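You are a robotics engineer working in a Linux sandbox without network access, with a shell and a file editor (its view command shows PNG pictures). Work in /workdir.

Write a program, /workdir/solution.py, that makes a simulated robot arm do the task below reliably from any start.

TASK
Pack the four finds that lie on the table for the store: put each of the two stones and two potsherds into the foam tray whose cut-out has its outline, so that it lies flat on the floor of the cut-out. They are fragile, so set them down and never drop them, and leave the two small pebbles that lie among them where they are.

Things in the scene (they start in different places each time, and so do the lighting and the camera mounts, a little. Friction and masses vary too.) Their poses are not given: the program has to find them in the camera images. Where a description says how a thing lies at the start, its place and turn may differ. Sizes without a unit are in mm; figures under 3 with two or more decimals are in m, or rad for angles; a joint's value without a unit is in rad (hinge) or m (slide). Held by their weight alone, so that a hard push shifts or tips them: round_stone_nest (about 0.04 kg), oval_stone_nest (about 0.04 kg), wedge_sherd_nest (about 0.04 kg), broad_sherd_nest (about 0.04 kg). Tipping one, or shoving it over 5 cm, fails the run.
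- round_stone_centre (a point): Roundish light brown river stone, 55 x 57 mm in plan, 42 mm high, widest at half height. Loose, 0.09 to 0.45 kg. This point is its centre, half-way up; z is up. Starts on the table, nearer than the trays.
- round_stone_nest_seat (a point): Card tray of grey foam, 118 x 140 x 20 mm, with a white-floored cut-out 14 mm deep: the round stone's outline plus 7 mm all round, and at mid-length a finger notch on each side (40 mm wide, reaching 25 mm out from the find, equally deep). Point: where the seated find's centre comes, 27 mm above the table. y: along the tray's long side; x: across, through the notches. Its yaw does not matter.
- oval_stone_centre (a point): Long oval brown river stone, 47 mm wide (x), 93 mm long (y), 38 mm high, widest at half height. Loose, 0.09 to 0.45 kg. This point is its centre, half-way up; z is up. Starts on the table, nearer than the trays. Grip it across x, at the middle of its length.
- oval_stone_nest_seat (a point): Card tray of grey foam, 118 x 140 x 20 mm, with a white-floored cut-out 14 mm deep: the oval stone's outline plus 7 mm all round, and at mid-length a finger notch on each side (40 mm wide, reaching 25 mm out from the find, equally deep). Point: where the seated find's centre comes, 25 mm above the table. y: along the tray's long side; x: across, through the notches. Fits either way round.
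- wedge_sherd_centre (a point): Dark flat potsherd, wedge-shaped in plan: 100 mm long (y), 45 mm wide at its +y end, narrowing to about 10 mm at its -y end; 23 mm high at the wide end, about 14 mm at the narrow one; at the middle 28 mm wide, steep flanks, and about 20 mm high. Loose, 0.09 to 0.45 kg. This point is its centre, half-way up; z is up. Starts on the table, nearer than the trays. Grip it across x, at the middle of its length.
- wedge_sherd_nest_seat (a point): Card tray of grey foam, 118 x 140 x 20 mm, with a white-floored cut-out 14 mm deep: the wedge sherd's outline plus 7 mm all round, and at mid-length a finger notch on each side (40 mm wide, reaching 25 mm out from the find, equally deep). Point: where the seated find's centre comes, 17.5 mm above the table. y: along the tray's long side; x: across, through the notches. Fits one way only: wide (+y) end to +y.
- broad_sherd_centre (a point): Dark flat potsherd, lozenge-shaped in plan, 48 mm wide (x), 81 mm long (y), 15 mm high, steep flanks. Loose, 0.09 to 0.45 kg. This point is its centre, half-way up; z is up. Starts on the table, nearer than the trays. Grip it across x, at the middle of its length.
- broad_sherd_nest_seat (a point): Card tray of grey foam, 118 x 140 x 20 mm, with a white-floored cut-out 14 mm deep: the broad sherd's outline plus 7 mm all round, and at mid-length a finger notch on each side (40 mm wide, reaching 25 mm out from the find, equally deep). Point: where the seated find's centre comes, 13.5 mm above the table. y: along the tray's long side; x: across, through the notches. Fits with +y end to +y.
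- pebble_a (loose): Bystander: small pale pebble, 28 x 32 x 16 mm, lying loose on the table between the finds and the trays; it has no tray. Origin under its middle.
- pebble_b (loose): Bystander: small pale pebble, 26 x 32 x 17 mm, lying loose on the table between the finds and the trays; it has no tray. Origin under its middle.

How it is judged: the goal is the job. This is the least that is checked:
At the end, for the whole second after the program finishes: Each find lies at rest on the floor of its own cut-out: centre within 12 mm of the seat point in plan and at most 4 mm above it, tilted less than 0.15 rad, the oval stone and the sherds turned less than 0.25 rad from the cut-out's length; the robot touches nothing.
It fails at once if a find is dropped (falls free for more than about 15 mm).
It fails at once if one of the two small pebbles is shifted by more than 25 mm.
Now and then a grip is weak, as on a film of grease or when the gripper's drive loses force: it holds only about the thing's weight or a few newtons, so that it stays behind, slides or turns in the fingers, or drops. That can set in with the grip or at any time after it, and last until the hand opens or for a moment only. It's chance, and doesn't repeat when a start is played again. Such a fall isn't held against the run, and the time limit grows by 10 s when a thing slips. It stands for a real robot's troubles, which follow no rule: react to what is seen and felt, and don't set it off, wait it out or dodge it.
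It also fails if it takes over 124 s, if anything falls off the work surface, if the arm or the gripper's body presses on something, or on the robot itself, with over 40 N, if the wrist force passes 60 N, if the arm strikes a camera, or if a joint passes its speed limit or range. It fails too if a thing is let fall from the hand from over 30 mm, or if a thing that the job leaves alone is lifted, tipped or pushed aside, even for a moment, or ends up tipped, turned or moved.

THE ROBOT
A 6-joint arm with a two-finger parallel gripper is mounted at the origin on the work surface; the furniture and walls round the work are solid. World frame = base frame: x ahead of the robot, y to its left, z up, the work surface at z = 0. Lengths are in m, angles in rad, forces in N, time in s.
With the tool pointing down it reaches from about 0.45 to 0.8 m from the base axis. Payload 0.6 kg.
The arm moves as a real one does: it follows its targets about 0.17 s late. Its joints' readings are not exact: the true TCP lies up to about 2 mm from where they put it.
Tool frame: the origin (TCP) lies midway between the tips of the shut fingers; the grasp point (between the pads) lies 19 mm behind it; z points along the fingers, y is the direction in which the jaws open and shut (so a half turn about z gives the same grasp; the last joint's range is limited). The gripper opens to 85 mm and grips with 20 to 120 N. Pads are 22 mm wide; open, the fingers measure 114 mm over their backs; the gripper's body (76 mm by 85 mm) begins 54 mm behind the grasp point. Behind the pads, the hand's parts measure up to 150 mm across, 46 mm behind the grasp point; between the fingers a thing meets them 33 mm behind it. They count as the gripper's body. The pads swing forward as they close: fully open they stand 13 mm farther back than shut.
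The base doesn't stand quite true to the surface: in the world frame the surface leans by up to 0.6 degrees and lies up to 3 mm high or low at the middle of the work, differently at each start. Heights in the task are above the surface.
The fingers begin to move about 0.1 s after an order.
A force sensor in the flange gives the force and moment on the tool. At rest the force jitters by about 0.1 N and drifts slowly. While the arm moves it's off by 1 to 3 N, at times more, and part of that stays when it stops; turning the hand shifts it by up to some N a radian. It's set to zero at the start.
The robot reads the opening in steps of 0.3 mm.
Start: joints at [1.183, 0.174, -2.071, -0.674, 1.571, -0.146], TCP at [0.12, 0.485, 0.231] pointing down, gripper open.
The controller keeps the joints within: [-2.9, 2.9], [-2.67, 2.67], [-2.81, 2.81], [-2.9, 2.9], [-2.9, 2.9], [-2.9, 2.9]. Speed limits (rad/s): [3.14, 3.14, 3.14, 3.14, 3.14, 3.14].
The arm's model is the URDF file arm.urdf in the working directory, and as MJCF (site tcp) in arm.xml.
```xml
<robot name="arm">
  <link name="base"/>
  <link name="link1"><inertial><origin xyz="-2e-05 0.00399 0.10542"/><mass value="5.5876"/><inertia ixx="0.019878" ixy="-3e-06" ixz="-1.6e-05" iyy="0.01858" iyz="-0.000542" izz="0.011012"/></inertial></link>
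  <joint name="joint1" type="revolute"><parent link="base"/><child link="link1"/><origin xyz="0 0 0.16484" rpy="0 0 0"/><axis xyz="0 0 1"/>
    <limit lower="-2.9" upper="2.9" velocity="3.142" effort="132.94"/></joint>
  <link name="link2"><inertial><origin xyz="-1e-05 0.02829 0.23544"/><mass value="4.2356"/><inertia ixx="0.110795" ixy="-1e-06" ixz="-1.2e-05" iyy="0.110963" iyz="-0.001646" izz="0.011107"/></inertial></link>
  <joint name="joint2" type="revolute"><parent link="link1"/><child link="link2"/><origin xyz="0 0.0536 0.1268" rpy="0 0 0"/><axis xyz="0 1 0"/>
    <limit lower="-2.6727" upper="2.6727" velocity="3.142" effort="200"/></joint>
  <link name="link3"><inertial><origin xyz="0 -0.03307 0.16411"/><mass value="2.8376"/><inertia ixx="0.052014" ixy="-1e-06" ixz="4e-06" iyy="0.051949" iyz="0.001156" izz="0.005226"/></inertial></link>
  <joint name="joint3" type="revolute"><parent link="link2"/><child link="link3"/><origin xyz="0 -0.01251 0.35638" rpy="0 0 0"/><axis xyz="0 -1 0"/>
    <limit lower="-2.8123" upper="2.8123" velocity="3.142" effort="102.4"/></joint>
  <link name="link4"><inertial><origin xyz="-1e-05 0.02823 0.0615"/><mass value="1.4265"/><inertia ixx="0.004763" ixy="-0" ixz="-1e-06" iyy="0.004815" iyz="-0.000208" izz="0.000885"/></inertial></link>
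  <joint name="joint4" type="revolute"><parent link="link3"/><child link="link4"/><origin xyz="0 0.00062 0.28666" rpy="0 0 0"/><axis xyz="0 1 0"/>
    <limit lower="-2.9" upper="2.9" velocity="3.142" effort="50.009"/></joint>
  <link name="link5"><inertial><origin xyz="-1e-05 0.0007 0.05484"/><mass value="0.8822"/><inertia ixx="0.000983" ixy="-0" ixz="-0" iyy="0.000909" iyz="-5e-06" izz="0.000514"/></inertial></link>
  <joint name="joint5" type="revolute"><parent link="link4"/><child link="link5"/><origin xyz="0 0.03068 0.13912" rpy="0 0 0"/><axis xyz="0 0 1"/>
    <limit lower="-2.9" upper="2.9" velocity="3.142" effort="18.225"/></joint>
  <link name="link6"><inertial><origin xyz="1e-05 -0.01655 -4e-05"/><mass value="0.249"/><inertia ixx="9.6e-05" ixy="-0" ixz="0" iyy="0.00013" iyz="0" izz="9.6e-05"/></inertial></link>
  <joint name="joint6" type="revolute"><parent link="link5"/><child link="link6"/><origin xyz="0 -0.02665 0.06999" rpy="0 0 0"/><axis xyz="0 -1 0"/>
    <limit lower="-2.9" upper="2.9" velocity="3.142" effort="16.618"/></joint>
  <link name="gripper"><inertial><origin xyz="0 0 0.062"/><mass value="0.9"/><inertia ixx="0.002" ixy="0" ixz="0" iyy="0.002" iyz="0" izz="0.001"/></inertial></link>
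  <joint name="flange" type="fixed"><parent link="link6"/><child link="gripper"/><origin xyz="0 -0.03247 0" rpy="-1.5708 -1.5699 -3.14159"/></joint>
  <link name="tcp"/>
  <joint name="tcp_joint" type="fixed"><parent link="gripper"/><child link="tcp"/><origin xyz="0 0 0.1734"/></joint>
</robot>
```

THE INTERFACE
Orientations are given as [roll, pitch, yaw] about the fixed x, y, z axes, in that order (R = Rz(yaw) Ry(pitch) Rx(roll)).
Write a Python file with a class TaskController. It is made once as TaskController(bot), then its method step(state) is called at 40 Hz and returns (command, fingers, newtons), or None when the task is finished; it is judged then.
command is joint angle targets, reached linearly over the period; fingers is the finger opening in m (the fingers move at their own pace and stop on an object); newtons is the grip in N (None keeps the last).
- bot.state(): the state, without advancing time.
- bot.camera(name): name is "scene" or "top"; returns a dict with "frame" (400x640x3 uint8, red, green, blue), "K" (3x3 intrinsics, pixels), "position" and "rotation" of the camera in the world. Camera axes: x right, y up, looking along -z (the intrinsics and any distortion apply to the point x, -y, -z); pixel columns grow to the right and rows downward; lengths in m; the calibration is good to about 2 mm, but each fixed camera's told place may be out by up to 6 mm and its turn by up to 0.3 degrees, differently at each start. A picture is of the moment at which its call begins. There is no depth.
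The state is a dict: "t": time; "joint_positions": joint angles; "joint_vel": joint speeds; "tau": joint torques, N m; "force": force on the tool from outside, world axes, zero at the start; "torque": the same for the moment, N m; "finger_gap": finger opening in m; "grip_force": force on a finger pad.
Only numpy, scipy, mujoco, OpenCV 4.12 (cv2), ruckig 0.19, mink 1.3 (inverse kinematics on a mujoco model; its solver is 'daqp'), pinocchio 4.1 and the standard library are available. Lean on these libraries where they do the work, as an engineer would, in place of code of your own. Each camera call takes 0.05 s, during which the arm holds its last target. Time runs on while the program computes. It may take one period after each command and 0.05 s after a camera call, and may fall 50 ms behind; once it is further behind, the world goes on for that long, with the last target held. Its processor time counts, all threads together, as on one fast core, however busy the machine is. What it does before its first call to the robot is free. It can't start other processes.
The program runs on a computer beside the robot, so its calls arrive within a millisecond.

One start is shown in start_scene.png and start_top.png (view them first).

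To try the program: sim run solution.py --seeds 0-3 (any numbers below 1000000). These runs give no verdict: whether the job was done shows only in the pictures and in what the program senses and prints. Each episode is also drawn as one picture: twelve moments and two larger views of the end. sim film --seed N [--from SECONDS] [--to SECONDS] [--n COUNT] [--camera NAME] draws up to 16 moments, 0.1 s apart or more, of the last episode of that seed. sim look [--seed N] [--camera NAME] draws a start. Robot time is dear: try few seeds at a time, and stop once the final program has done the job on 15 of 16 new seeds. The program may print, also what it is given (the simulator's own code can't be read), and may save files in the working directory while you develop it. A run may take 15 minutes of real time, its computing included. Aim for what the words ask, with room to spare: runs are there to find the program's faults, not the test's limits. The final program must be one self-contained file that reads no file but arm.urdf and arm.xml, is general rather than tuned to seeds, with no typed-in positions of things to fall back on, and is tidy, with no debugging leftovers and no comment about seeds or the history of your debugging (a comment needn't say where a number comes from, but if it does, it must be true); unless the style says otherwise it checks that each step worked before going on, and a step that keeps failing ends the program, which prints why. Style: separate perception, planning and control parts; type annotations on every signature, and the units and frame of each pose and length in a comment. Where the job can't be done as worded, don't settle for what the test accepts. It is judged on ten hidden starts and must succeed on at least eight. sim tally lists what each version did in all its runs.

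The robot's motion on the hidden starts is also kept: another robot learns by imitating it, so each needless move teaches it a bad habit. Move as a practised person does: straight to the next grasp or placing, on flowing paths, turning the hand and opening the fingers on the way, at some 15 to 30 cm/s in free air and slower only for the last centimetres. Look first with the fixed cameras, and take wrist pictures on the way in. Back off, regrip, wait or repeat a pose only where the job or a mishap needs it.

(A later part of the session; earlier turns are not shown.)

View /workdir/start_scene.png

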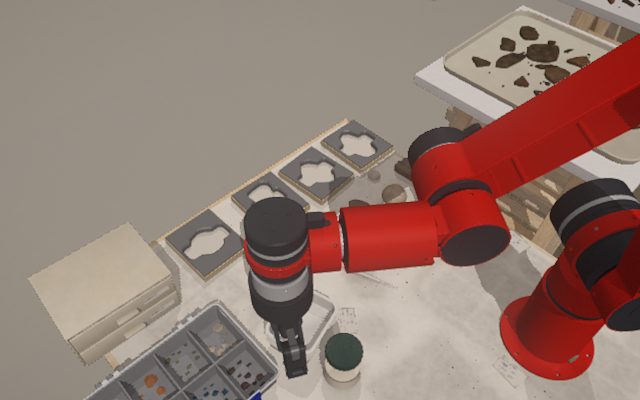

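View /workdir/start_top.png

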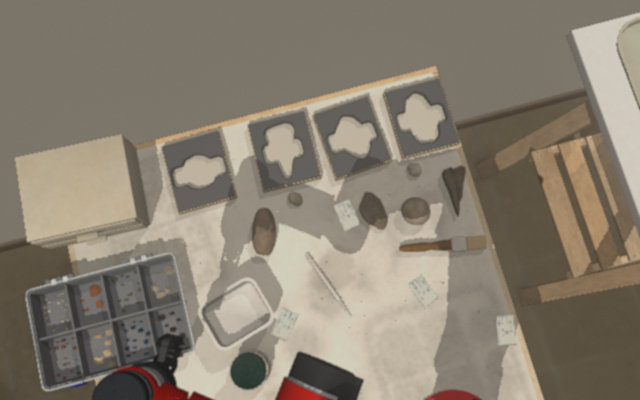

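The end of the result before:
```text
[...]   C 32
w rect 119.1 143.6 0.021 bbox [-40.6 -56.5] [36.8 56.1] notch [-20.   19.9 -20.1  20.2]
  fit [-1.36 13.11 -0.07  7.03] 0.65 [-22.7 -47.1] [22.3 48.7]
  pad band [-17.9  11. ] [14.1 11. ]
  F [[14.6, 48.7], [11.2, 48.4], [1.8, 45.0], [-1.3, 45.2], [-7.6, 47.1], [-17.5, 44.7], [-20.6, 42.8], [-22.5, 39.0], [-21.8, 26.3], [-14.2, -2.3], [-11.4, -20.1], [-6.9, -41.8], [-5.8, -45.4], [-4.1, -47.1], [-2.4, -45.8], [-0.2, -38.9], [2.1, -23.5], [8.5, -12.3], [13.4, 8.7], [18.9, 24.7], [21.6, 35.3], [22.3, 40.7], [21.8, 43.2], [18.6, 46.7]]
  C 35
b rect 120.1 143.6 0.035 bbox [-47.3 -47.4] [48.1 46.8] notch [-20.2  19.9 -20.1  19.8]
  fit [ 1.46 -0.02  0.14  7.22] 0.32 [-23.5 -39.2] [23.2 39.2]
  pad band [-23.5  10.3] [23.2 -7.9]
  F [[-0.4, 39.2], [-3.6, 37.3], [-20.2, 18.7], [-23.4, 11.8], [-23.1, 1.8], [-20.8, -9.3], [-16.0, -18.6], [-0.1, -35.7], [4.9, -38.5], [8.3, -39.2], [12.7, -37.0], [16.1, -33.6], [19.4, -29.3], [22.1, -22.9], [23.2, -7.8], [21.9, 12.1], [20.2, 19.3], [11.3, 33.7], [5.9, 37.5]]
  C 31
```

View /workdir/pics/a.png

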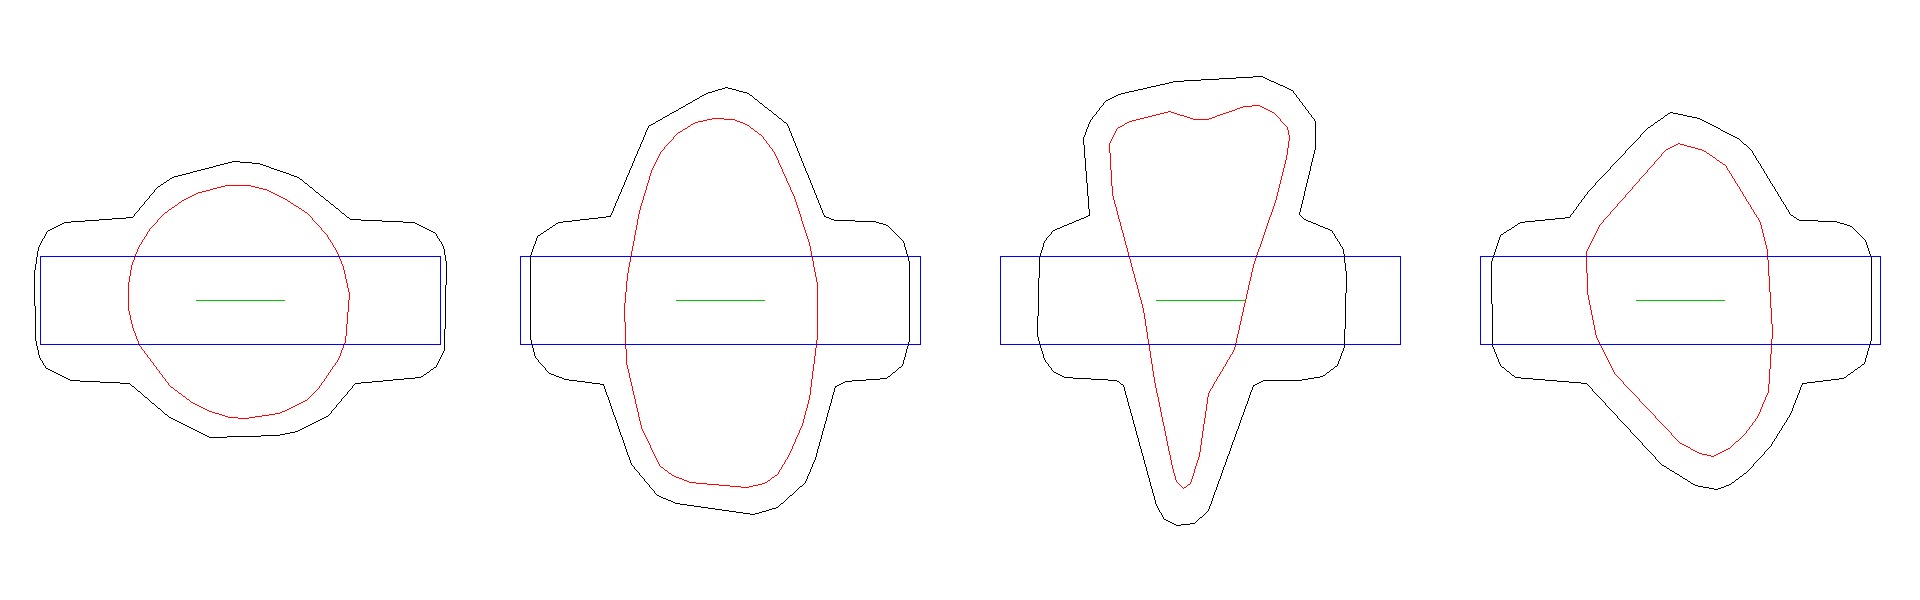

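```bash
cd /workdir; cat > p1.py <<'E'
"""Pack two stones and two potsherds into their foam trays.

The fixed top camera finds the things by their outlines and is registered against the arm's own
wrist cap; heights come from touch. Parts: things, kinematics, perception, planning, control, task.

Units are m, rad, s and N unless a comment says mm or pixels. Frames:
  world  the robot's base frame, z up.
  seen   the world as the top camera's told pose puts it (off by up to about 1 cm).
  own    a find's or a tray's frame: origin at its centre, x across, y along its length.
A plan pose is (x, y, direction of the own x axis). A hand pose is (x, y, z of the TCP, direction
in which the jaws open) in the world frame, with the tool pointing down.
"""
from __future__ import annotations

import itertools
from collections import deque
from collections.abc import Generator, Iterable
from dataclasses import dataclass, field
from pathlib import Path
from typing import Any, TypeVar

import cv2
import mink
import mujoco
import numpy as np
import ruckig
from scipy.ndimage import gaussian_filter1d
from scipy.spatial.transform import Rotation

Array = np.ndarray
State = dict[str, Any]
Command = tuple[Array, float, float]  # joint targets (rad), finger opening (m), grip (N)
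Result = TypeVar("Result")
Steps = Generator[Command, None, Result]


# ---------------------------------------------------------------------------------------- things

TRAY_SIZE = (0.118, 0.140)  # m, own x and y
TRAY_TOP = 0.020            # m above the table
TRAY_FLOOR = 0.006          # m above the table, floor of the cut-out
CUTOUT_PLAY = 0.007         # m between a find and the wall of its cut-out
NOTCH_WIDTH = 0.040         # m, own y
NOTCH_REACH = 0.025         # m out from the find


@dataclass(frozen=True, eq=False)
class Kind:
    """The shape of a loose thing."""
    name: str
    outline: Array    # m, own frame, anticlockwise polygon
    height: float     # m
    flat: bool        # steep flanks and a low top, rather than widest at half height
    symmetry: float   # rad, the smallest turn after which it fits its cut-out again; 0 for any

    @property
    def radius(self) -> float:
        """Farthest reach from the centre in plan, m."""
        return float(np.linalg.norm(self.outline, axis=1).max())

    def span(self, band: float) -> tuple[float, float]:
        """Least and greatest own x (m) within a band of this width (m) round mid-length."""
        points = resample(self.outline, 0.0005)[0]
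        across = points[np.abs(points[:, 1]) <= band / 2, 0]
        return float(across.min()), float(across.max())


def polygon(*millimetres: float) -> Array:
    """Corners in m from a run of x, y values in mm."""
    return np.reshape(millimetres, (-1, 2)) / 1000


def ellipse(width: float, length: float) -> Array:
    """A polygon (m, own frame) for an ellipse of this width and length (m)."""
    angles = np.linspace(0, 2 * np.pi, 36, endpoint=False)
    return np.c_[width * np.cos(angles), length * np.sin(angles)] / 2


# The three long outlines are traced from averaged top-camera pictures.
FINDS = (
    Kind("round stone", ellipse(0.056, 0.056), 0.042, False, 0.0),
    Kind("oval stone", polygon(
        -1.4, 45.9, -6.2, 44.8, -10.5, 42.1, -14.6, 37.2, -20, 22.4, -23.1, 6.7, -23.7, -1.6,
        -23.1, -15.2, -19.6, -31.4, -15, -40.7, -7.4, -45.1, 6.3, -46.2, 10.7, -45.3, 14, -42.8,
        20.1, -30.6, 23.8, -8.7, 23.7, 4.5, 18.2, 25.9, 13, 37.1, 6.4, 44.3), 0.038, False, np.pi),
    Kind("wedge sherd", polygon(
        14.6, 48.7, 11.2, 48.4, 1.8, 45, -7.6, 47.1, -17.5, 44.7, -20.6, 42.8, -22.5, 39,
        -21.8, 26.3, -14.2, -2.3, -11.4, -20.1, -6.9, -41.8, -4.1, -47.5, -2.4, -45.8, -0.2, -38.9,
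        2.1, -23.5, 8.5, -12.3, 13.4, 8.7, 18.9, 24.7, 22.3, 40.7, 18.6, 46.7), 0.023, True, 2 * np.pi),
    Kind("broad sherd", polygon(
        -0.4, 39.2, -3.6, 37.3, -20.2, 18.7, -23.4, 11.8, -23.1, 1.8, -20.8, -9.3, -16, -18.6,
        -0.1, -35.7, 4.9, -38.5, 8.3, -39.2, 12.7, -37, 19.4, -29.3, 22.1, -22.9, 23.2, -7.8,
        21.9, 12.1, 20.2, 19.3, 11.3, 33.7, 5.9, 37.5), 0.015, True, 2 * np.pi),
)
PEBBLE = Kind("pebble", ellipse(0.027, 0.032), 0.017, False, np.pi)


def rotate(points: Array, angle: float) -> Array:
    """Plan points or directions turned anticlockwise by an angle (rad)."""
    c, s = np.cos(angle), np.sin(angle)
    return np.asarray(points) @ np.array([[c, s], [-s, c]])


def place(points: Array, pose: Array) -> Array:
    """Own-frame plan points (m) in the frame that a plan pose is given in."""
    return rotate(points, pose[2]) + pose[:2]


def wrap(angle: float, period: float) -> float:
    """The equivalent of an angle (rad) that is nearest to zero."""
    return (angle + period / 2) % period - period / 2


def resample(corners: Array, spacing: float) -> tuple[Array, Array]:
    """Evenly spaced points (m) on an anticlockwise polygon, and their outward normals."""
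    closed = np.vstack([corners, corners[:1]])
    along = np.r_[0, np.cumsum(np.linalg.norm(np.diff(closed, axis=0), axis=1))]
    stations = np.linspace(0, along[-1], int(along[-1] / spacing), endpoint=False)
    behind, points, ahead = (
        np.column_stack([np.interp((stations + shift) % along[-1], along, axis) for axis in closed.T])
        for shift in (-0.0015, 0.0, 0.0015))
    normals = rotate(ahead - behind, -np.pi / 2)
    return points, normals / np.linalg.norm(normals, axis=1, keepdims=True)


def depth_inside(corners: Array, points: Array) -> Array:
    """How far (m) each plan point lies inside a polygon; negative outside."""
    contour = corners.astype(np.float32)
    return np.array([cv2.pointPolygonTest(contour, (float(x), float(y)), True) for x, y in points])


def box(width: float, length: float) -> Array:
    """A centred rectangle (m) as an anticlockwise polygon."""
    return np.array([[1, 1], [-1, 1], [-1, -1], [1, -1]]) * [width / 2, length / 2]


def cutout(kind: Kind) -> Array:
    """The wall of a find's cut-out with its notches: m, own frame, anticlockwise."""
    cell, half = 0.00025, 280  # m per pixel, pixels
    left, right = kind.span(0.002)
    notches = box(right - left + 2 * (NOTCH_REACH - CUTOUT_PLAY), NOTCH_WIDTH - 2 * CUTOUT_PLAY)
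    solid = np.ones((2 * half, 2 * half), np.uint8)
    for shape in (kind.outline, notches + [(left + right) / 2, 0]):
        cv2.fillConvexPoly(solid, cv2.convexHull(np.rint(shape / cell + half).astype(np.int32)), 0)
    hole = cv2.distanceTransform(solid, cv2.DIST_L2, cv2.DIST_MASK_PRECISE) * cell <= CUTOUT_PLAY
    contour = cv2.findContours(hole.astype(np.uint8), cv2.RETR_EXTERNAL, cv2.CHAIN_APPROX_NONE)[0][0]
    return (cv2.approxPolyDP(contour, 1.0, True)[::-1, 0] - half) * cell


# ------------------------------------------------------------------------------------ kinematics

class Kinematics:
    """The arm's model."""

    def __init__(self) -> None:
        beside = Path(__file__).with_name("arm.xml")
        model = mujoco.MjModel.from_xml_path(str(beside) if beside.exists() else "arm.xml")
        self._config = mink.Configuration(model)
        self._task = mink.FrameTask("tcp", "site", position_cost=1.0, orientation_cost=0.3)
        self._limits = [mink.ConfigurationLimit(model)]

    def tool(self, joints: Array) -> tuple[Array, Array]:
        """The TCP's position (m) and the tool's rotation matrix, world frame."""
        self._config.update(joints)
        site = self._config.data.site("tcp")
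        return site.xpos.copy(), site.xmat.reshape(3, 3).copy()

    def hand_pose(self, joints: Array) -> Array:
        """The hand pose, with the jaw direction unwrapped to follow the last joint."""
        position, rotation = self.tool(joints)
        rough = joints[0] - joints[5] - np.pi / 2
        return np.r_[position, rough + wrap(np.arctan2(rotation[1, 1], rotation[0, 1]) - rough, 2 * np.pi)]

    def solve(self, hand: Array, guess: Array, iterations: int = 2) -> Array:
        """Joint angles (rad) for a hand pose, iterated from a guess."""
        turn = mink.SO3.from_rpy_radians(np.pi, 0.0, hand[3] + np.pi / 2)
        self._task.set_target(mink.SE3.from_rotation_and_translation(turn, hand[:3]))
        self._config.update(guess)
        for _ in range(iterations):
            velocity = mink.solve_ik(self._config, [self._task], 1.0, "daqp", 1e-6, limits=self._limits)
            self._config.integrate_inplace(velocity, 1.0)
        return self._config.q

    def capsules(self, joints: Array) -> list[tuple[Array, Array, float]]:
        """Capsules that roughly enclose the arm: two ends (m, world frame) and a radius (m)."""
        tcp, rotation = self.tool(joints)
        data = self._config.data
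        shoulder, elbow, wrist = (data.body(f"link{i}").xpos.copy() for i in (2, 3, 4))
        side = data.body("link3").xmat.reshape(3, 3)[:, 1]
        jaws, up = rotation[:, 1], -rotation[:, 2]
        return [(tcp + 0.03 * up, tcp + 0.27 * up, 0.040),
                (tcp + 0.06 * up - 0.055 * jaws, tcp + 0.06 * up + 0.055 * jaws, 0.025),
                (tcp + 0.232 * up, wrist + 0.03 * side, 0.042),
                (wrist + 0.03 * side, wrist - 0.08 * side, 0.045),
                (wrist - 0.04 * side, elbow - 0.04 * side, 0.045),
                (elbow + 0.07 * side, elbow - 0.04 * side, 0.075),
                (elbow + 0.04 * side, shoulder + 0.04 * side, 0.060)]


# ------------------------------------------------------------------------------------ perception

PALENESS = np.array([-2.0, 0.0, 3.0])  # RGB weights: low on brown finds, even beside shadow or foam
REDNESS = np.array([1.0, 0.0, 0.0])    # RGB weights: low on the wrist cap, even beside the red arm
CAP_RADIUS = 0.0325                    # m, the black cap on top of the wrist
CAP_HEIGHT = 0.2800                    # m behind the TCP, the cap's rim
SEARCH_AREA = ((0.15, 0.80), (-0.25, 0.70))  # m, world x and y: what the arm and the camera share
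REACH = (0.38, 0.80)                   # m from the base axis
MIN_SCORE = 0.55                       # share of an outline that must lie on edges in the picture


class View:
    """One picture from the top camera, with the arm's joints at that moment."""

    def __init__(self, shot: dict[str, Any], joints: Array, kinematics: Kinematics) -> None:
        self.image = shot["frame"].astype(np.float32)
        self.intrinsics = np.asarray(shot["K"])
        self.position = np.asarray(shot["position"])  # m, seen frame
        self.axes = Rotation.from_euler("xyz", shot["rotation"]).as_matrix() * [1, -1, -1]
        self.tcp, self.tool_axes = kinematics.tool(joints)  # world frame
        self.arm = kinematics.capsules(joints)

    def sample(self, points: Array) -> Array:
        """Colours at a 2-D grid of points (m, seen frame)."""
        rays = (points - self.position) @ self.axes @ self.intrinsics.T
        pixels = (rays[..., :2] / rays[..., 2:]).astype(np.float32)
        return cv2.remap(self.image, pixels, None, cv2.INTER_CUBIC, borderMode=cv2.BORDER_REPLICATE)

    def along_ray(self, points: Array, height: float) -> Array:
        """Plan positions (m, seen frame) where the sight lines through points reach a height (m)."""
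        rays = points - self.position
        return self.position[:2] + rays[..., :2] * (height - self.position[2]) / rays[..., 2:]

    def hidden(self, spots: Array, arm: list[tuple[Array, Array, float]] | None = None) -> Array:
        """Which plan points (m, seen frame) at tray height the arm covers, now or in another pose."""
        covered = np.zeros(len(spots), bool)
        for start, end, radius in arm or self.arm:
            scale = self.position[2] / (self.position[2] - max(start[2], end[2]))
            ends = self.along_ray(np.array([start, end]), TRAY_TOP)
            covered |= segment_distance(spots, *ends) < radius * scale
        return covered


def segment_distance(points: Array, start: Array, end: Array) -> Array:
    """Distances (m) from plan points to a line segment."""
    line = end - start
    share = np.clip((points - start) @ line / max(line @ line, 1e-12), 0, 1)
    return np.linalg.norm(points - start - share[:, None] * line, axis=1)


@dataclass(frozen=True)
class Edges:
    """Where a thing's dark material ends, as points on its upright walls (m, own frame)."""
    points: Array
    normals: Array  # out of the material
    heights: Array  # m above the support: foot and top of the wall at each point


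@dataclass(frozen=True)
class Match:
    """A thing seen in a picture."""
    pose: Array        # plan pose, seen frame
    score: float       # 0 to 1
    base: float = 0.0  # m above the table, what it rests on


def fit_edges(view: View, edges: Edges, pose: Array, base: float, reach: float, turn: float,
              colour: Array = PALENESS) -> Match:
    """Slide an outline from a plan pose (seen frame) onto the picture's dark-to-light edges.

    It rests at the height base (m) and may move by about reach (m) and turn (rad).
    """
    pitch, width = 0.0005, 0.0012  # m: spacing of the samples, tolerance of a match
    pose, score = pose.copy(), 0.0
    for share in (1.0, 0.3, 0.0):
        arms, normals = rotate(edges.points, pose[2]), rotate(edges.normals, pose[2])
        points = arms + pose[:2]
        # A wall that faces the camera shows its foot against the ground, any other its top.
        facing = np.sum(normals * (view.position[:2] - points), axis=1) > 0
        heights = base + np.where(facing, *edges.heights.T)
        count = int((1.5 * share * reach + 0.004) / pitch)
        offsets = np.arange(-count, count + 1) * pitch
        lines = points[:, None] + offsets[:, None] * normals[:, None]
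        colours = view.sample(np.dstack([lines, np.repeat(heights[:, None], len(offsets), axis=1)]))
        rise = gaussian_filter1d(colours @ colour, 1.5, axis=1, order=1, mode="nearest")
        rise /= pitch * (colours.mean(axis=(1, 2))[:, None] + 10)
        peaks = (rise > np.roll(rise, 1, axis=1)) & (rise >= np.roll(rise, -1, axis=1))
        strength = np.where(peaks, np.clip(rise / 60 - 0.2, 0, 1), 0)  # full at 7 % contrast per mm
        support = np.max(strength[:, None] * np.exp(-0.5 * ((offsets[:, None] - offsets) / width) ** 2), axis=2)
        # How far each point moves along its normal per unit of x, y and turn.
        slopes = np.c_[normals, arms[:, 0] * normals[:, 1] - arms[:, 1] * normals[:, 0]]
        shifts = np.linspace(-1, 1, 13) * max(share, 0.1) * reach
        turns = np.linspace(-1, 1, 7) * max(share, 0.1) * turn if turn else [0.0]
        moves = np.stack(np.meshgrid(shifts, shifts, turns), axis=-1).reshape(-1, 3)
        columns = np.clip(np.rint(moves @ slopes.T / pitch).astype(int) + count, 0, 2 * count)
        scores = support[np.arange(len(points)), columns].mean(axis=1)
        best = scores > scores.max() - 0.005
        pose += moves[best].mean(axis=0) if share == 0 else moves[scores.argmax()]
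        score = float(scores.max())
    return Match(pose, score, base)


class Pattern:
    """What a thing looks like from above: dark inside an outline, and light inside any hole."""

    def __init__(self, outline: Array, wall: tuple[float, float], hole: Array | None = None) -> None:
        """Polygons in m, own frame; wall gives the foot and top (m) of the outline's flank."""
        self.outline, self.hole, self.level = outline, hole, sum(wall) / 2
        points, normals = resample(outline, 0.004 if hole is None else 0.012)
        heights = np.tile(wall, (len(points), 1))
        if hole is not None:
            inner, outward = resample(hole, 0.005)
            points, normals = np.vstack([points, inner]), np.vstack([normals, -outward])
            heights = np.vstack([heights, np.tile((TRAY_FLOOR, TRAY_TOP), (len(inner), 1))])
        self.edges = Edges(points, normals, heights)
        self.cell = 0.003 if hole is None else 0.005  # m per pixel of the coarse search
        self.turns = np.arange(24) * np.pi / 12
        self.templates = [self._template(turn) for turn in self.turns]

    @staticmethod
    def of_thing(kind: Kind) -> Pattern:
        """The pattern of a find or a pebble."""
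        wall = (0.2, 0.8) if kind.flat else (0.5, 0.5)
        return Pattern(kind.outline, (wall[0] * kind.height, wall[1] * kind.height))

    def _template(self, turn: float) -> Array:
        """A zero-mean filter that answers to the pattern at this turn (rad)."""
        half, fine = int(np.linalg.norm(self.outline, axis=1).max() / self.cell) + 4, 5
        size = 2 * half + 1
        dark = np.zeros((size * fine, size * fine), np.float32)
        for shape, value in ((self.outline, 1.0), (self.hole, 0.0)):
            if shape is not None:
                corners = (rotate(shape, turn) / self.cell + half + 0.5) * fine - 0.5
                cv2.fillPoly(dark, [np.rint(corners).astype(np.int32)], value)
        dark = cv2.resize(dark, (size, size), interpolation=cv2.INTER_AREA)
        return cv2.GaussianBlur(dark, (0, 0), 1.6) - cv2.GaussianBlur(dark, (0, 0), 0.6)

    def candidates(self, view: View, count: int) -> list[Array]:
        """Rough plan poses (seen frame) at the places most like the pattern, each both ways round."""
        x, y = np.meshgrid(*(np.arange(low, high, self.cell) for low, high in SEARCH_AREA))
        colours = view.sample(np.dstack([x, y, np.full_like(x, self.level)]))
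        paleness = (colours @ PALENESS).astype(np.float32)
        brightness = cv2.GaussianBlur(colours.mean(axis=2), (0, 0), 2) + 10
        contrast = np.clip((paleness - cv2.GaussianBlur(paleness, (0, 0), 2)) / brightness, -0.15, 0.15)
        answers = np.array([cv2.filter2D(contrast, -1, template) for template in self.templates])
        distance = np.hypot(x, y)
        best = np.where((distance > REACH[0]) & (distance < REACH[1]), answers.max(axis=0), -np.inf)
        poses = []
        for _ in range(count):
            spot = np.unravel_index(best.argmax(), best.shape)
            turn = self.turns[answers[:, spot[0], spot[1]].argmax()]
            poses += [np.array([x[spot], y[spot], turn + flip]) for flip in (0, np.pi)]
            best[np.hypot(x - x[spot], y - y[spot]) < 0.03] = -np.inf
        return poses

    def fit(self, view: View, pose: Array, base: float = 0.0) -> Match:
        """Refine a rough plan pose (seen frame) of the thing resting at a height (m)."""
        return fit_edges(view, self.edges, pose, base, 0.008, 0.18)


class Registration:
    """Corrects the camera's told pose by where it sees the wrist cap."""

    def __init__(self) -> None:
        self.stations: list[Array] = []  # m, world plan positions of the cap when it was seen
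        self._normal = np.diag(1 / np.array([0.004] * 3 + [0.003] * 3) ** 2)  # prior: m, rad
        self._evidence = np.zeros(6)

    @staticmethod
    def _sensitivity(view: View, point: Array) -> Array:
        """How a point (m) seems to move in plan per unit of the camera's shift (m) and turn (rad)."""
        ray = point - view.position
        return np.c_[np.eye(2), -ray[:2] / ray[2]] @ np.c_[np.eye(3), np.cross(np.eye(3), ray).T]

    def _offset(self, view: View, point: Array) -> Array:
        """Seen minus world plan position (m) of a point."""
        return self._sensitivity(view, point) @ np.linalg.solve(self._normal, self._evidence)

    @staticmethod
    def find_cap(view: View, cap: Array, guess: Array, reach: float) -> Match:
        """Fit the free side of the cap's rim (centre in m, world frame) within reach (m) of a guess."""
        rim = resample(ellipse(2, 2), 0.08)[1]
        away, outward = (v / np.linalg.norm(v) for v in (cap[:2] - view.position[:2], cap[:2]))
        rim = rim[(rim @ away > -0.25) & (rim @ outward > -0.6)]
        edges = Edges(rim * CAP_RADIUS, rim, np.zeros((len(rim), 2)))
        return fit_edges(view, edges, np.r_[guess, 0.0], cap[2], reach, 0.0, REDNESS)

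    def observe(self, view: View) -> bool:
        """Learn from the cap in a picture; False if it can't be made out."""
        cap = view.tcp - CAP_HEIGHT * view.tool_axes[:, 2]
        reach = 0.006 if self.stations else 0.014
        match = self.find_cap(view, cap, cap[:2] + self._offset(view, cap), reach)
        if match.score < MIN_SCORE:
            return False
        rows, noise = self._sensitivity(view, cap), 0.0006  # m
        self._normal += rows.T @ rows / noise ** 2
        self._evidence += rows.T @ (match.pose[:2] - cap[:2]) / noise ** 2
        self.stations.append(cap[:2])
        return True

    def to_world(self, view: View, pose: Array, table: float) -> Array:
        """A plan pose from the seen frame to the world frame, given the table's world z (m)."""
        point = np.r_[pose[:2], TRAY_TOP]
        return np.r_[view.along_ray(point, TRAY_TOP + table) - self._offset(view, point), pose[2]]


@dataclass(eq=False)
class Job:
    """A find, its tray, and how far the two have got."""
    kind: Kind
    find_pattern: Pattern
    tray_pattern: Pattern
    find: Match | None = None
    tray: Match | None = None
    laid: bool = False       # it has been let go in its tray
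    felt_floor: bool = False  # and it touched down at the depth of the cut-out's floor
    confirmed: bool = False  # and it has been seen to lie there
    tries: int = 0

    def misfit(self, pose: Array) -> float:
        """How far (m) the find at a plan pose (seen frame) is from its seat, at its worst point."""
        turn = wrap(pose[2] - self.tray.pose[2], self.kind.symmetry) if self.kind.symmetry else 0.0
        shift = rotate(pose[:2] - self.tray.pose[:2], -self.tray.pose[2])
        points, normals = self.find_pattern.edges.points, self.find_pattern.edges.normals
        return float(np.sum((rotate(points, turn) + shift - points) * normals, axis=1).max())


class Scene:
    """What is known about the finds, the trays and the pebbles (seen frame)."""

    def __init__(self) -> None:
        self.jobs = [Job(kind, Pattern.of_thing(kind), Pattern(box(*TRAY_SIZE), (0, TRAY_TOP), cutout(kind)))
                     for kind in FINDS]
        self.pebbles: list[Match] = []
        self._pebble_pattern = Pattern.of_thing(PEBBLE)

    def survey(self, view: View) -> None:
        """Locate everything in sight; what the arm covers keeps its place, a missing find gets None."""
        self._locate_trays(view)
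        if all(job.tray for job in self.jobs):
            self._locate_finds(view)
            self._locate_pebbles(view)

    def confirm(self, view: View) -> None:
        """Check the laid finds that are in sight, and take back any that is not in its seat."""
        for job in self.jobs:
            if job.laid and not job.confirmed and not view.hidden(place(job.kind.outline, job.tray.pose)).any():
                tray = job.tray_pattern.fit(view, job.tray.pose)
                job.tray = tray if tray.score > MIN_SCORE else job.tray
                find = job.find_pattern.fit(view, job.find.pose, TRAY_FLOOR)
                job.find = find if find.score > MIN_SCORE else None
                self._judge(job)

    @staticmethod
    def _judge(job: Job) -> None:
        """Decide from a fresh sighting whether a find lies in its cut-out."""
        allowed = CUTOUT_PLAY + (0.002 if job.felt_floor else -0.0005)
        job.laid = job.confirmed = job.find is not None and job.misfit(job.find.pose) < allowed

    def _locate_trays(self, view: View) -> None:
        options = {}
        for job in self.jobs:
            if job.tray is None:
                poses = job.tray_pattern.candidates(view, 3)
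            else:
                poses = [job.tray.pose + [x, y, 0] for x, y in np.vstack([[0, 0], box(0.022, 0.022)])]
            options[job] = [job.tray_pattern.fit(view, pose) for pose in poses]
        for job, match in self._assign(options, 0.09).items():
            job.tray = match

    def _locate_finds(self, view: View) -> None:
        options = {}
        for job in self.jobs:
            if job.find and view.hidden(place(job.kind.outline, job.find.pose)).any():
                options[job] = [job.find]
                continue
            poses = job.find_pattern.candidates(view, 3) + ([job.find.pose] if job.find else [])
            options[job] = [self._fit_find(view, job, pose) for pose in poses]
        found = self._assign(options, 0.03)
        for job in self.jobs:
            previous, job.find = job.find, found.get(job)
            if job.find is None or job.find is not previous:
                self._judge(job)

    def _fit_find(self, view: View, job: Job, pose: Array) -> Match:
        """Fit a find near a rough plan pose (seen frame), resting on whatever lies under it there."""
        match = job.find_pattern.fit(view, pose)
        for other in self.jobs:
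            if depth_inside(place(other.tray_pattern.outline, other.tray.pose), [match.pose[:2]])[0] > 0:
                wall = place(other.tray_pattern.hole, other.tray.pose)
                sunk = depth_inside(wall, place(0.8 * job.kind.outline, match.pose)) > 0
                base = TRAY_FLOOR if sunk.mean() > 0.8 else TRAY_TOP - 0.007 * sunk.mean()
                return job.find_pattern.fit(view, match.pose, base)
        return match

    def _locate_pebbles(self, view: View) -> None:
        taken = [place(job.tray_pattern.outline, job.tray.pose) for job in self.jobs]
        taken += [place(job.kind.outline, job.find.pose) for job in self.jobs if job.find]
        poses = [pose for pose in self._pebble_pattern.candidates(view, 30)[::2]
                 if all(depth_inside(shape, [pose[:2]])[0] < -0.005 for shape in taken)
                 and min(np.linalg.norm(pose[:2] - job.tray.pose[:2]) for job in self.jobs) < 0.2]
        matches = [self._pebble_pattern.fit(view, pose) for pose in poses]
        matches += [old for old in self.pebbles if view.hidden(place(PEBBLE.outline, old.pose)).any()]
        self.pebbles = sorted((m for m in matches if m.score > MIN_SCORE), key=lambda m: -m.score)[:2]

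    @staticmethod
    def _assign(options: dict[Job, list[Match]], apart: float) -> dict[Job, Match]:
        """Give each job its best match, best first, with no two closer than apart (m)."""
        chosen: dict[Job, Match] = {}
        pairs = [(job, match) for job, matches in options.items() for match in matches]
        for job, match in sorted(pairs, key=lambda pair: -pair[1].score):
            free = all(np.linalg.norm(match.pose[:2] - other.pose[:2]) > apart for other in chosen.values())
            if job not in chosen and free and match.score > MIN_SCORE:
                chosen[job] = match
        return chosen
E
cat > tp.py <<'E'
import sys,time,importlib
from util import *
S=importlib.import_module(sys.argv[1]);cv2.setNumThreads(1)
kin=S.Kinematics();ims=[]
def draw(c,sc):
    im=rect(c,.013,.25,.72,-.08,.62).copy()
    def pl(P,m,col): cv2.polylines(im,[np.rint(16e3*(np.array([.62,.72])-S.place(P,m.pose)[:,::-1])).astype('i4')],True,col,1,cv2.LINE_AA,4)
    for j in sc.jobs:
        if j.find:pl(j.kind.outline,j.find,(0,255,0))
        if j.tray:pl(j.tray_pattern.hole,j.tray,(255,0,0));pl(j.tray_pattern.outline,j.tray,(255,0,0))
    for p in sc.pebbles:pl(S.PEBBLE.outline,p,(0,0,255))
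    return im
if __name__=='__main__':
  for s in eval(sys.argv[2]):
    d=load(s);v=S.View(d['top'],d['state']['joint_positions'],kin);sc=S.Scene();t=time.process_time();sc.survey(v);t=time.process_time()-t
    f=lambda m:'%.2f/%4.0f'%(m.score,np.degrees(S.wrap(m.pose[2]+1.31,2*np.pi))) if m else 'NONE'
    print(s,'%.2fs'%t,'T',*[f(j.tray) for j in sc.jobs],'F',*[f(j.find) for j in sc.jobs],'flip',['%.2f'%j.find_pattern.fit(v,j.find.pose+[0,0,np.pi]).score for j in sc.jobs[1:] if j.find],'P',['%.2f'%p.score for p in sc.pebbles])
    ims.append(draw(d['top'],sc))
  ims+=[ims[0]*0]*(-len(ims)%3)
  cv2.imwrite('pics/a.png',np.vstack([np.hstack(ims[i:i+3]) for i in range(0,len(ims),3)][-4:])[...,::-1])
E
export OPENBLAS_NUM_THREADS=1; python tp.py p1 'range(16)'
```

View /workdir/pics/a.png

```text
0 2.12s T 0.65/ 175 0.72/  -2 0.79/   1 0.87/   2 F 0.78/  78 0.86/  12 0.87/ -29 0.94/ -17 flip ['0.64', '0.15', '0.51'] P ['0.90', '0.77']
1 0.74s T 0.67/-175 NONE 0.74/  -6 0.78/  -2 F NONE NONE NONE NONE flip [] P []
2 0.75s T 0.68/ 180 0.67/   4 0.64/  -5 NONE F NONE NONE NONE NONE flip [] P []
3 0.75s T 0.80/ 177 0.82/  -0 0.83/  -4 NONE F NONE NONE NONE NONE flip [] P []
4 0.72s T 0.80/-178 NONE 0.84/   4 0.87/   2 F NONE NONE NONE NONE flip [] P []
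5 1.80s T 0.76/   2 0.72/   3 0.79/   5 0.74/  -1 F 0.83/ -94 0.72/   7 0.74/  -8 0.85/  18 flip ['0.70', '0.16', '0.49'] P ['0.83', '0.59']
6 1.88s T 0.68/-179 0.82/   6 0.81/   4 0.77/   0 F 0.92/  65 0.91/   7 0.87/  -7 0.96/  13 flip ['0.69', '0.13', '0.52'] P ['0.79']
7 1.57s T 0.84/  -4 0.84/  -0 0.76/  -0 0.87/  -4 F 0.80/  74 0.90/  29 0.81/ -14 0.95/  -7 flip ['0.65', '0.13', '0.51'] P ['0.86', '0.70']
8 2.03s T 0.76/  -4 0.73/  -3 0.71/   1 0.79/  -1 F 0.76/ -98 0.88/   1 0.83/ -13 0.91/   2 flip ['0.62', '0.15', '0.50'] P ['0.77', '0.73']
9 1.50s T 0.74/   3 0.72/   4 0.86/  -5 0.79/   3 F 0.67/ -92 0.76/  49 0.86/ -40 0.96/  15 flip ['0.64', '0.16', '0.50'] P ['0.82', '0.80']
10 1.53s T 0.63/  -1 0.72/  -3 0.76/  -3 0.82/  -5 F 0.79/-118 0.87/  21 0.88/ -10 0.93/   5 flip ['0.77', '0.17', '0.51'] P ['0.84', '0.66']
11 0.59s T NONE 0.68/   1 0.70/  -4 0.73/   4 F NONE NONE NONE NONE flip [] P []
12 1.98s T 0.80/-175 0.82/   5 0.78/  -4 0.69/  -4 F 0.77/-111 0.89/ -24 0.82/   1 0.91/  -7 flip ['0.69', '0.14', '0.51'] P ['0.80', '0.76']
13 1.46s T 0.80/ 177 0.70/   4 0.78/  -5 0.87/  -3 F 0.88/  79 0.83/ -19 0.86/   8 0.94/  10 flip ['0.62', '0.15', '0.50'] P ['0.94', '0.80']
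14 0.51s T 0.81/  -1 0.77/  -3 0.84/   2 NONE F NONE NONE NONE NONE flip [] P []
15 1.51s T 0.76/   4 0.73/   3 0.82/   3 0.87/  -3 F 0.81/  67 0.82/  -9 0.91/  18 0.96/  19 flip ['0.63', '0.16', '0.52'] P ['0.91', '0.73']
```

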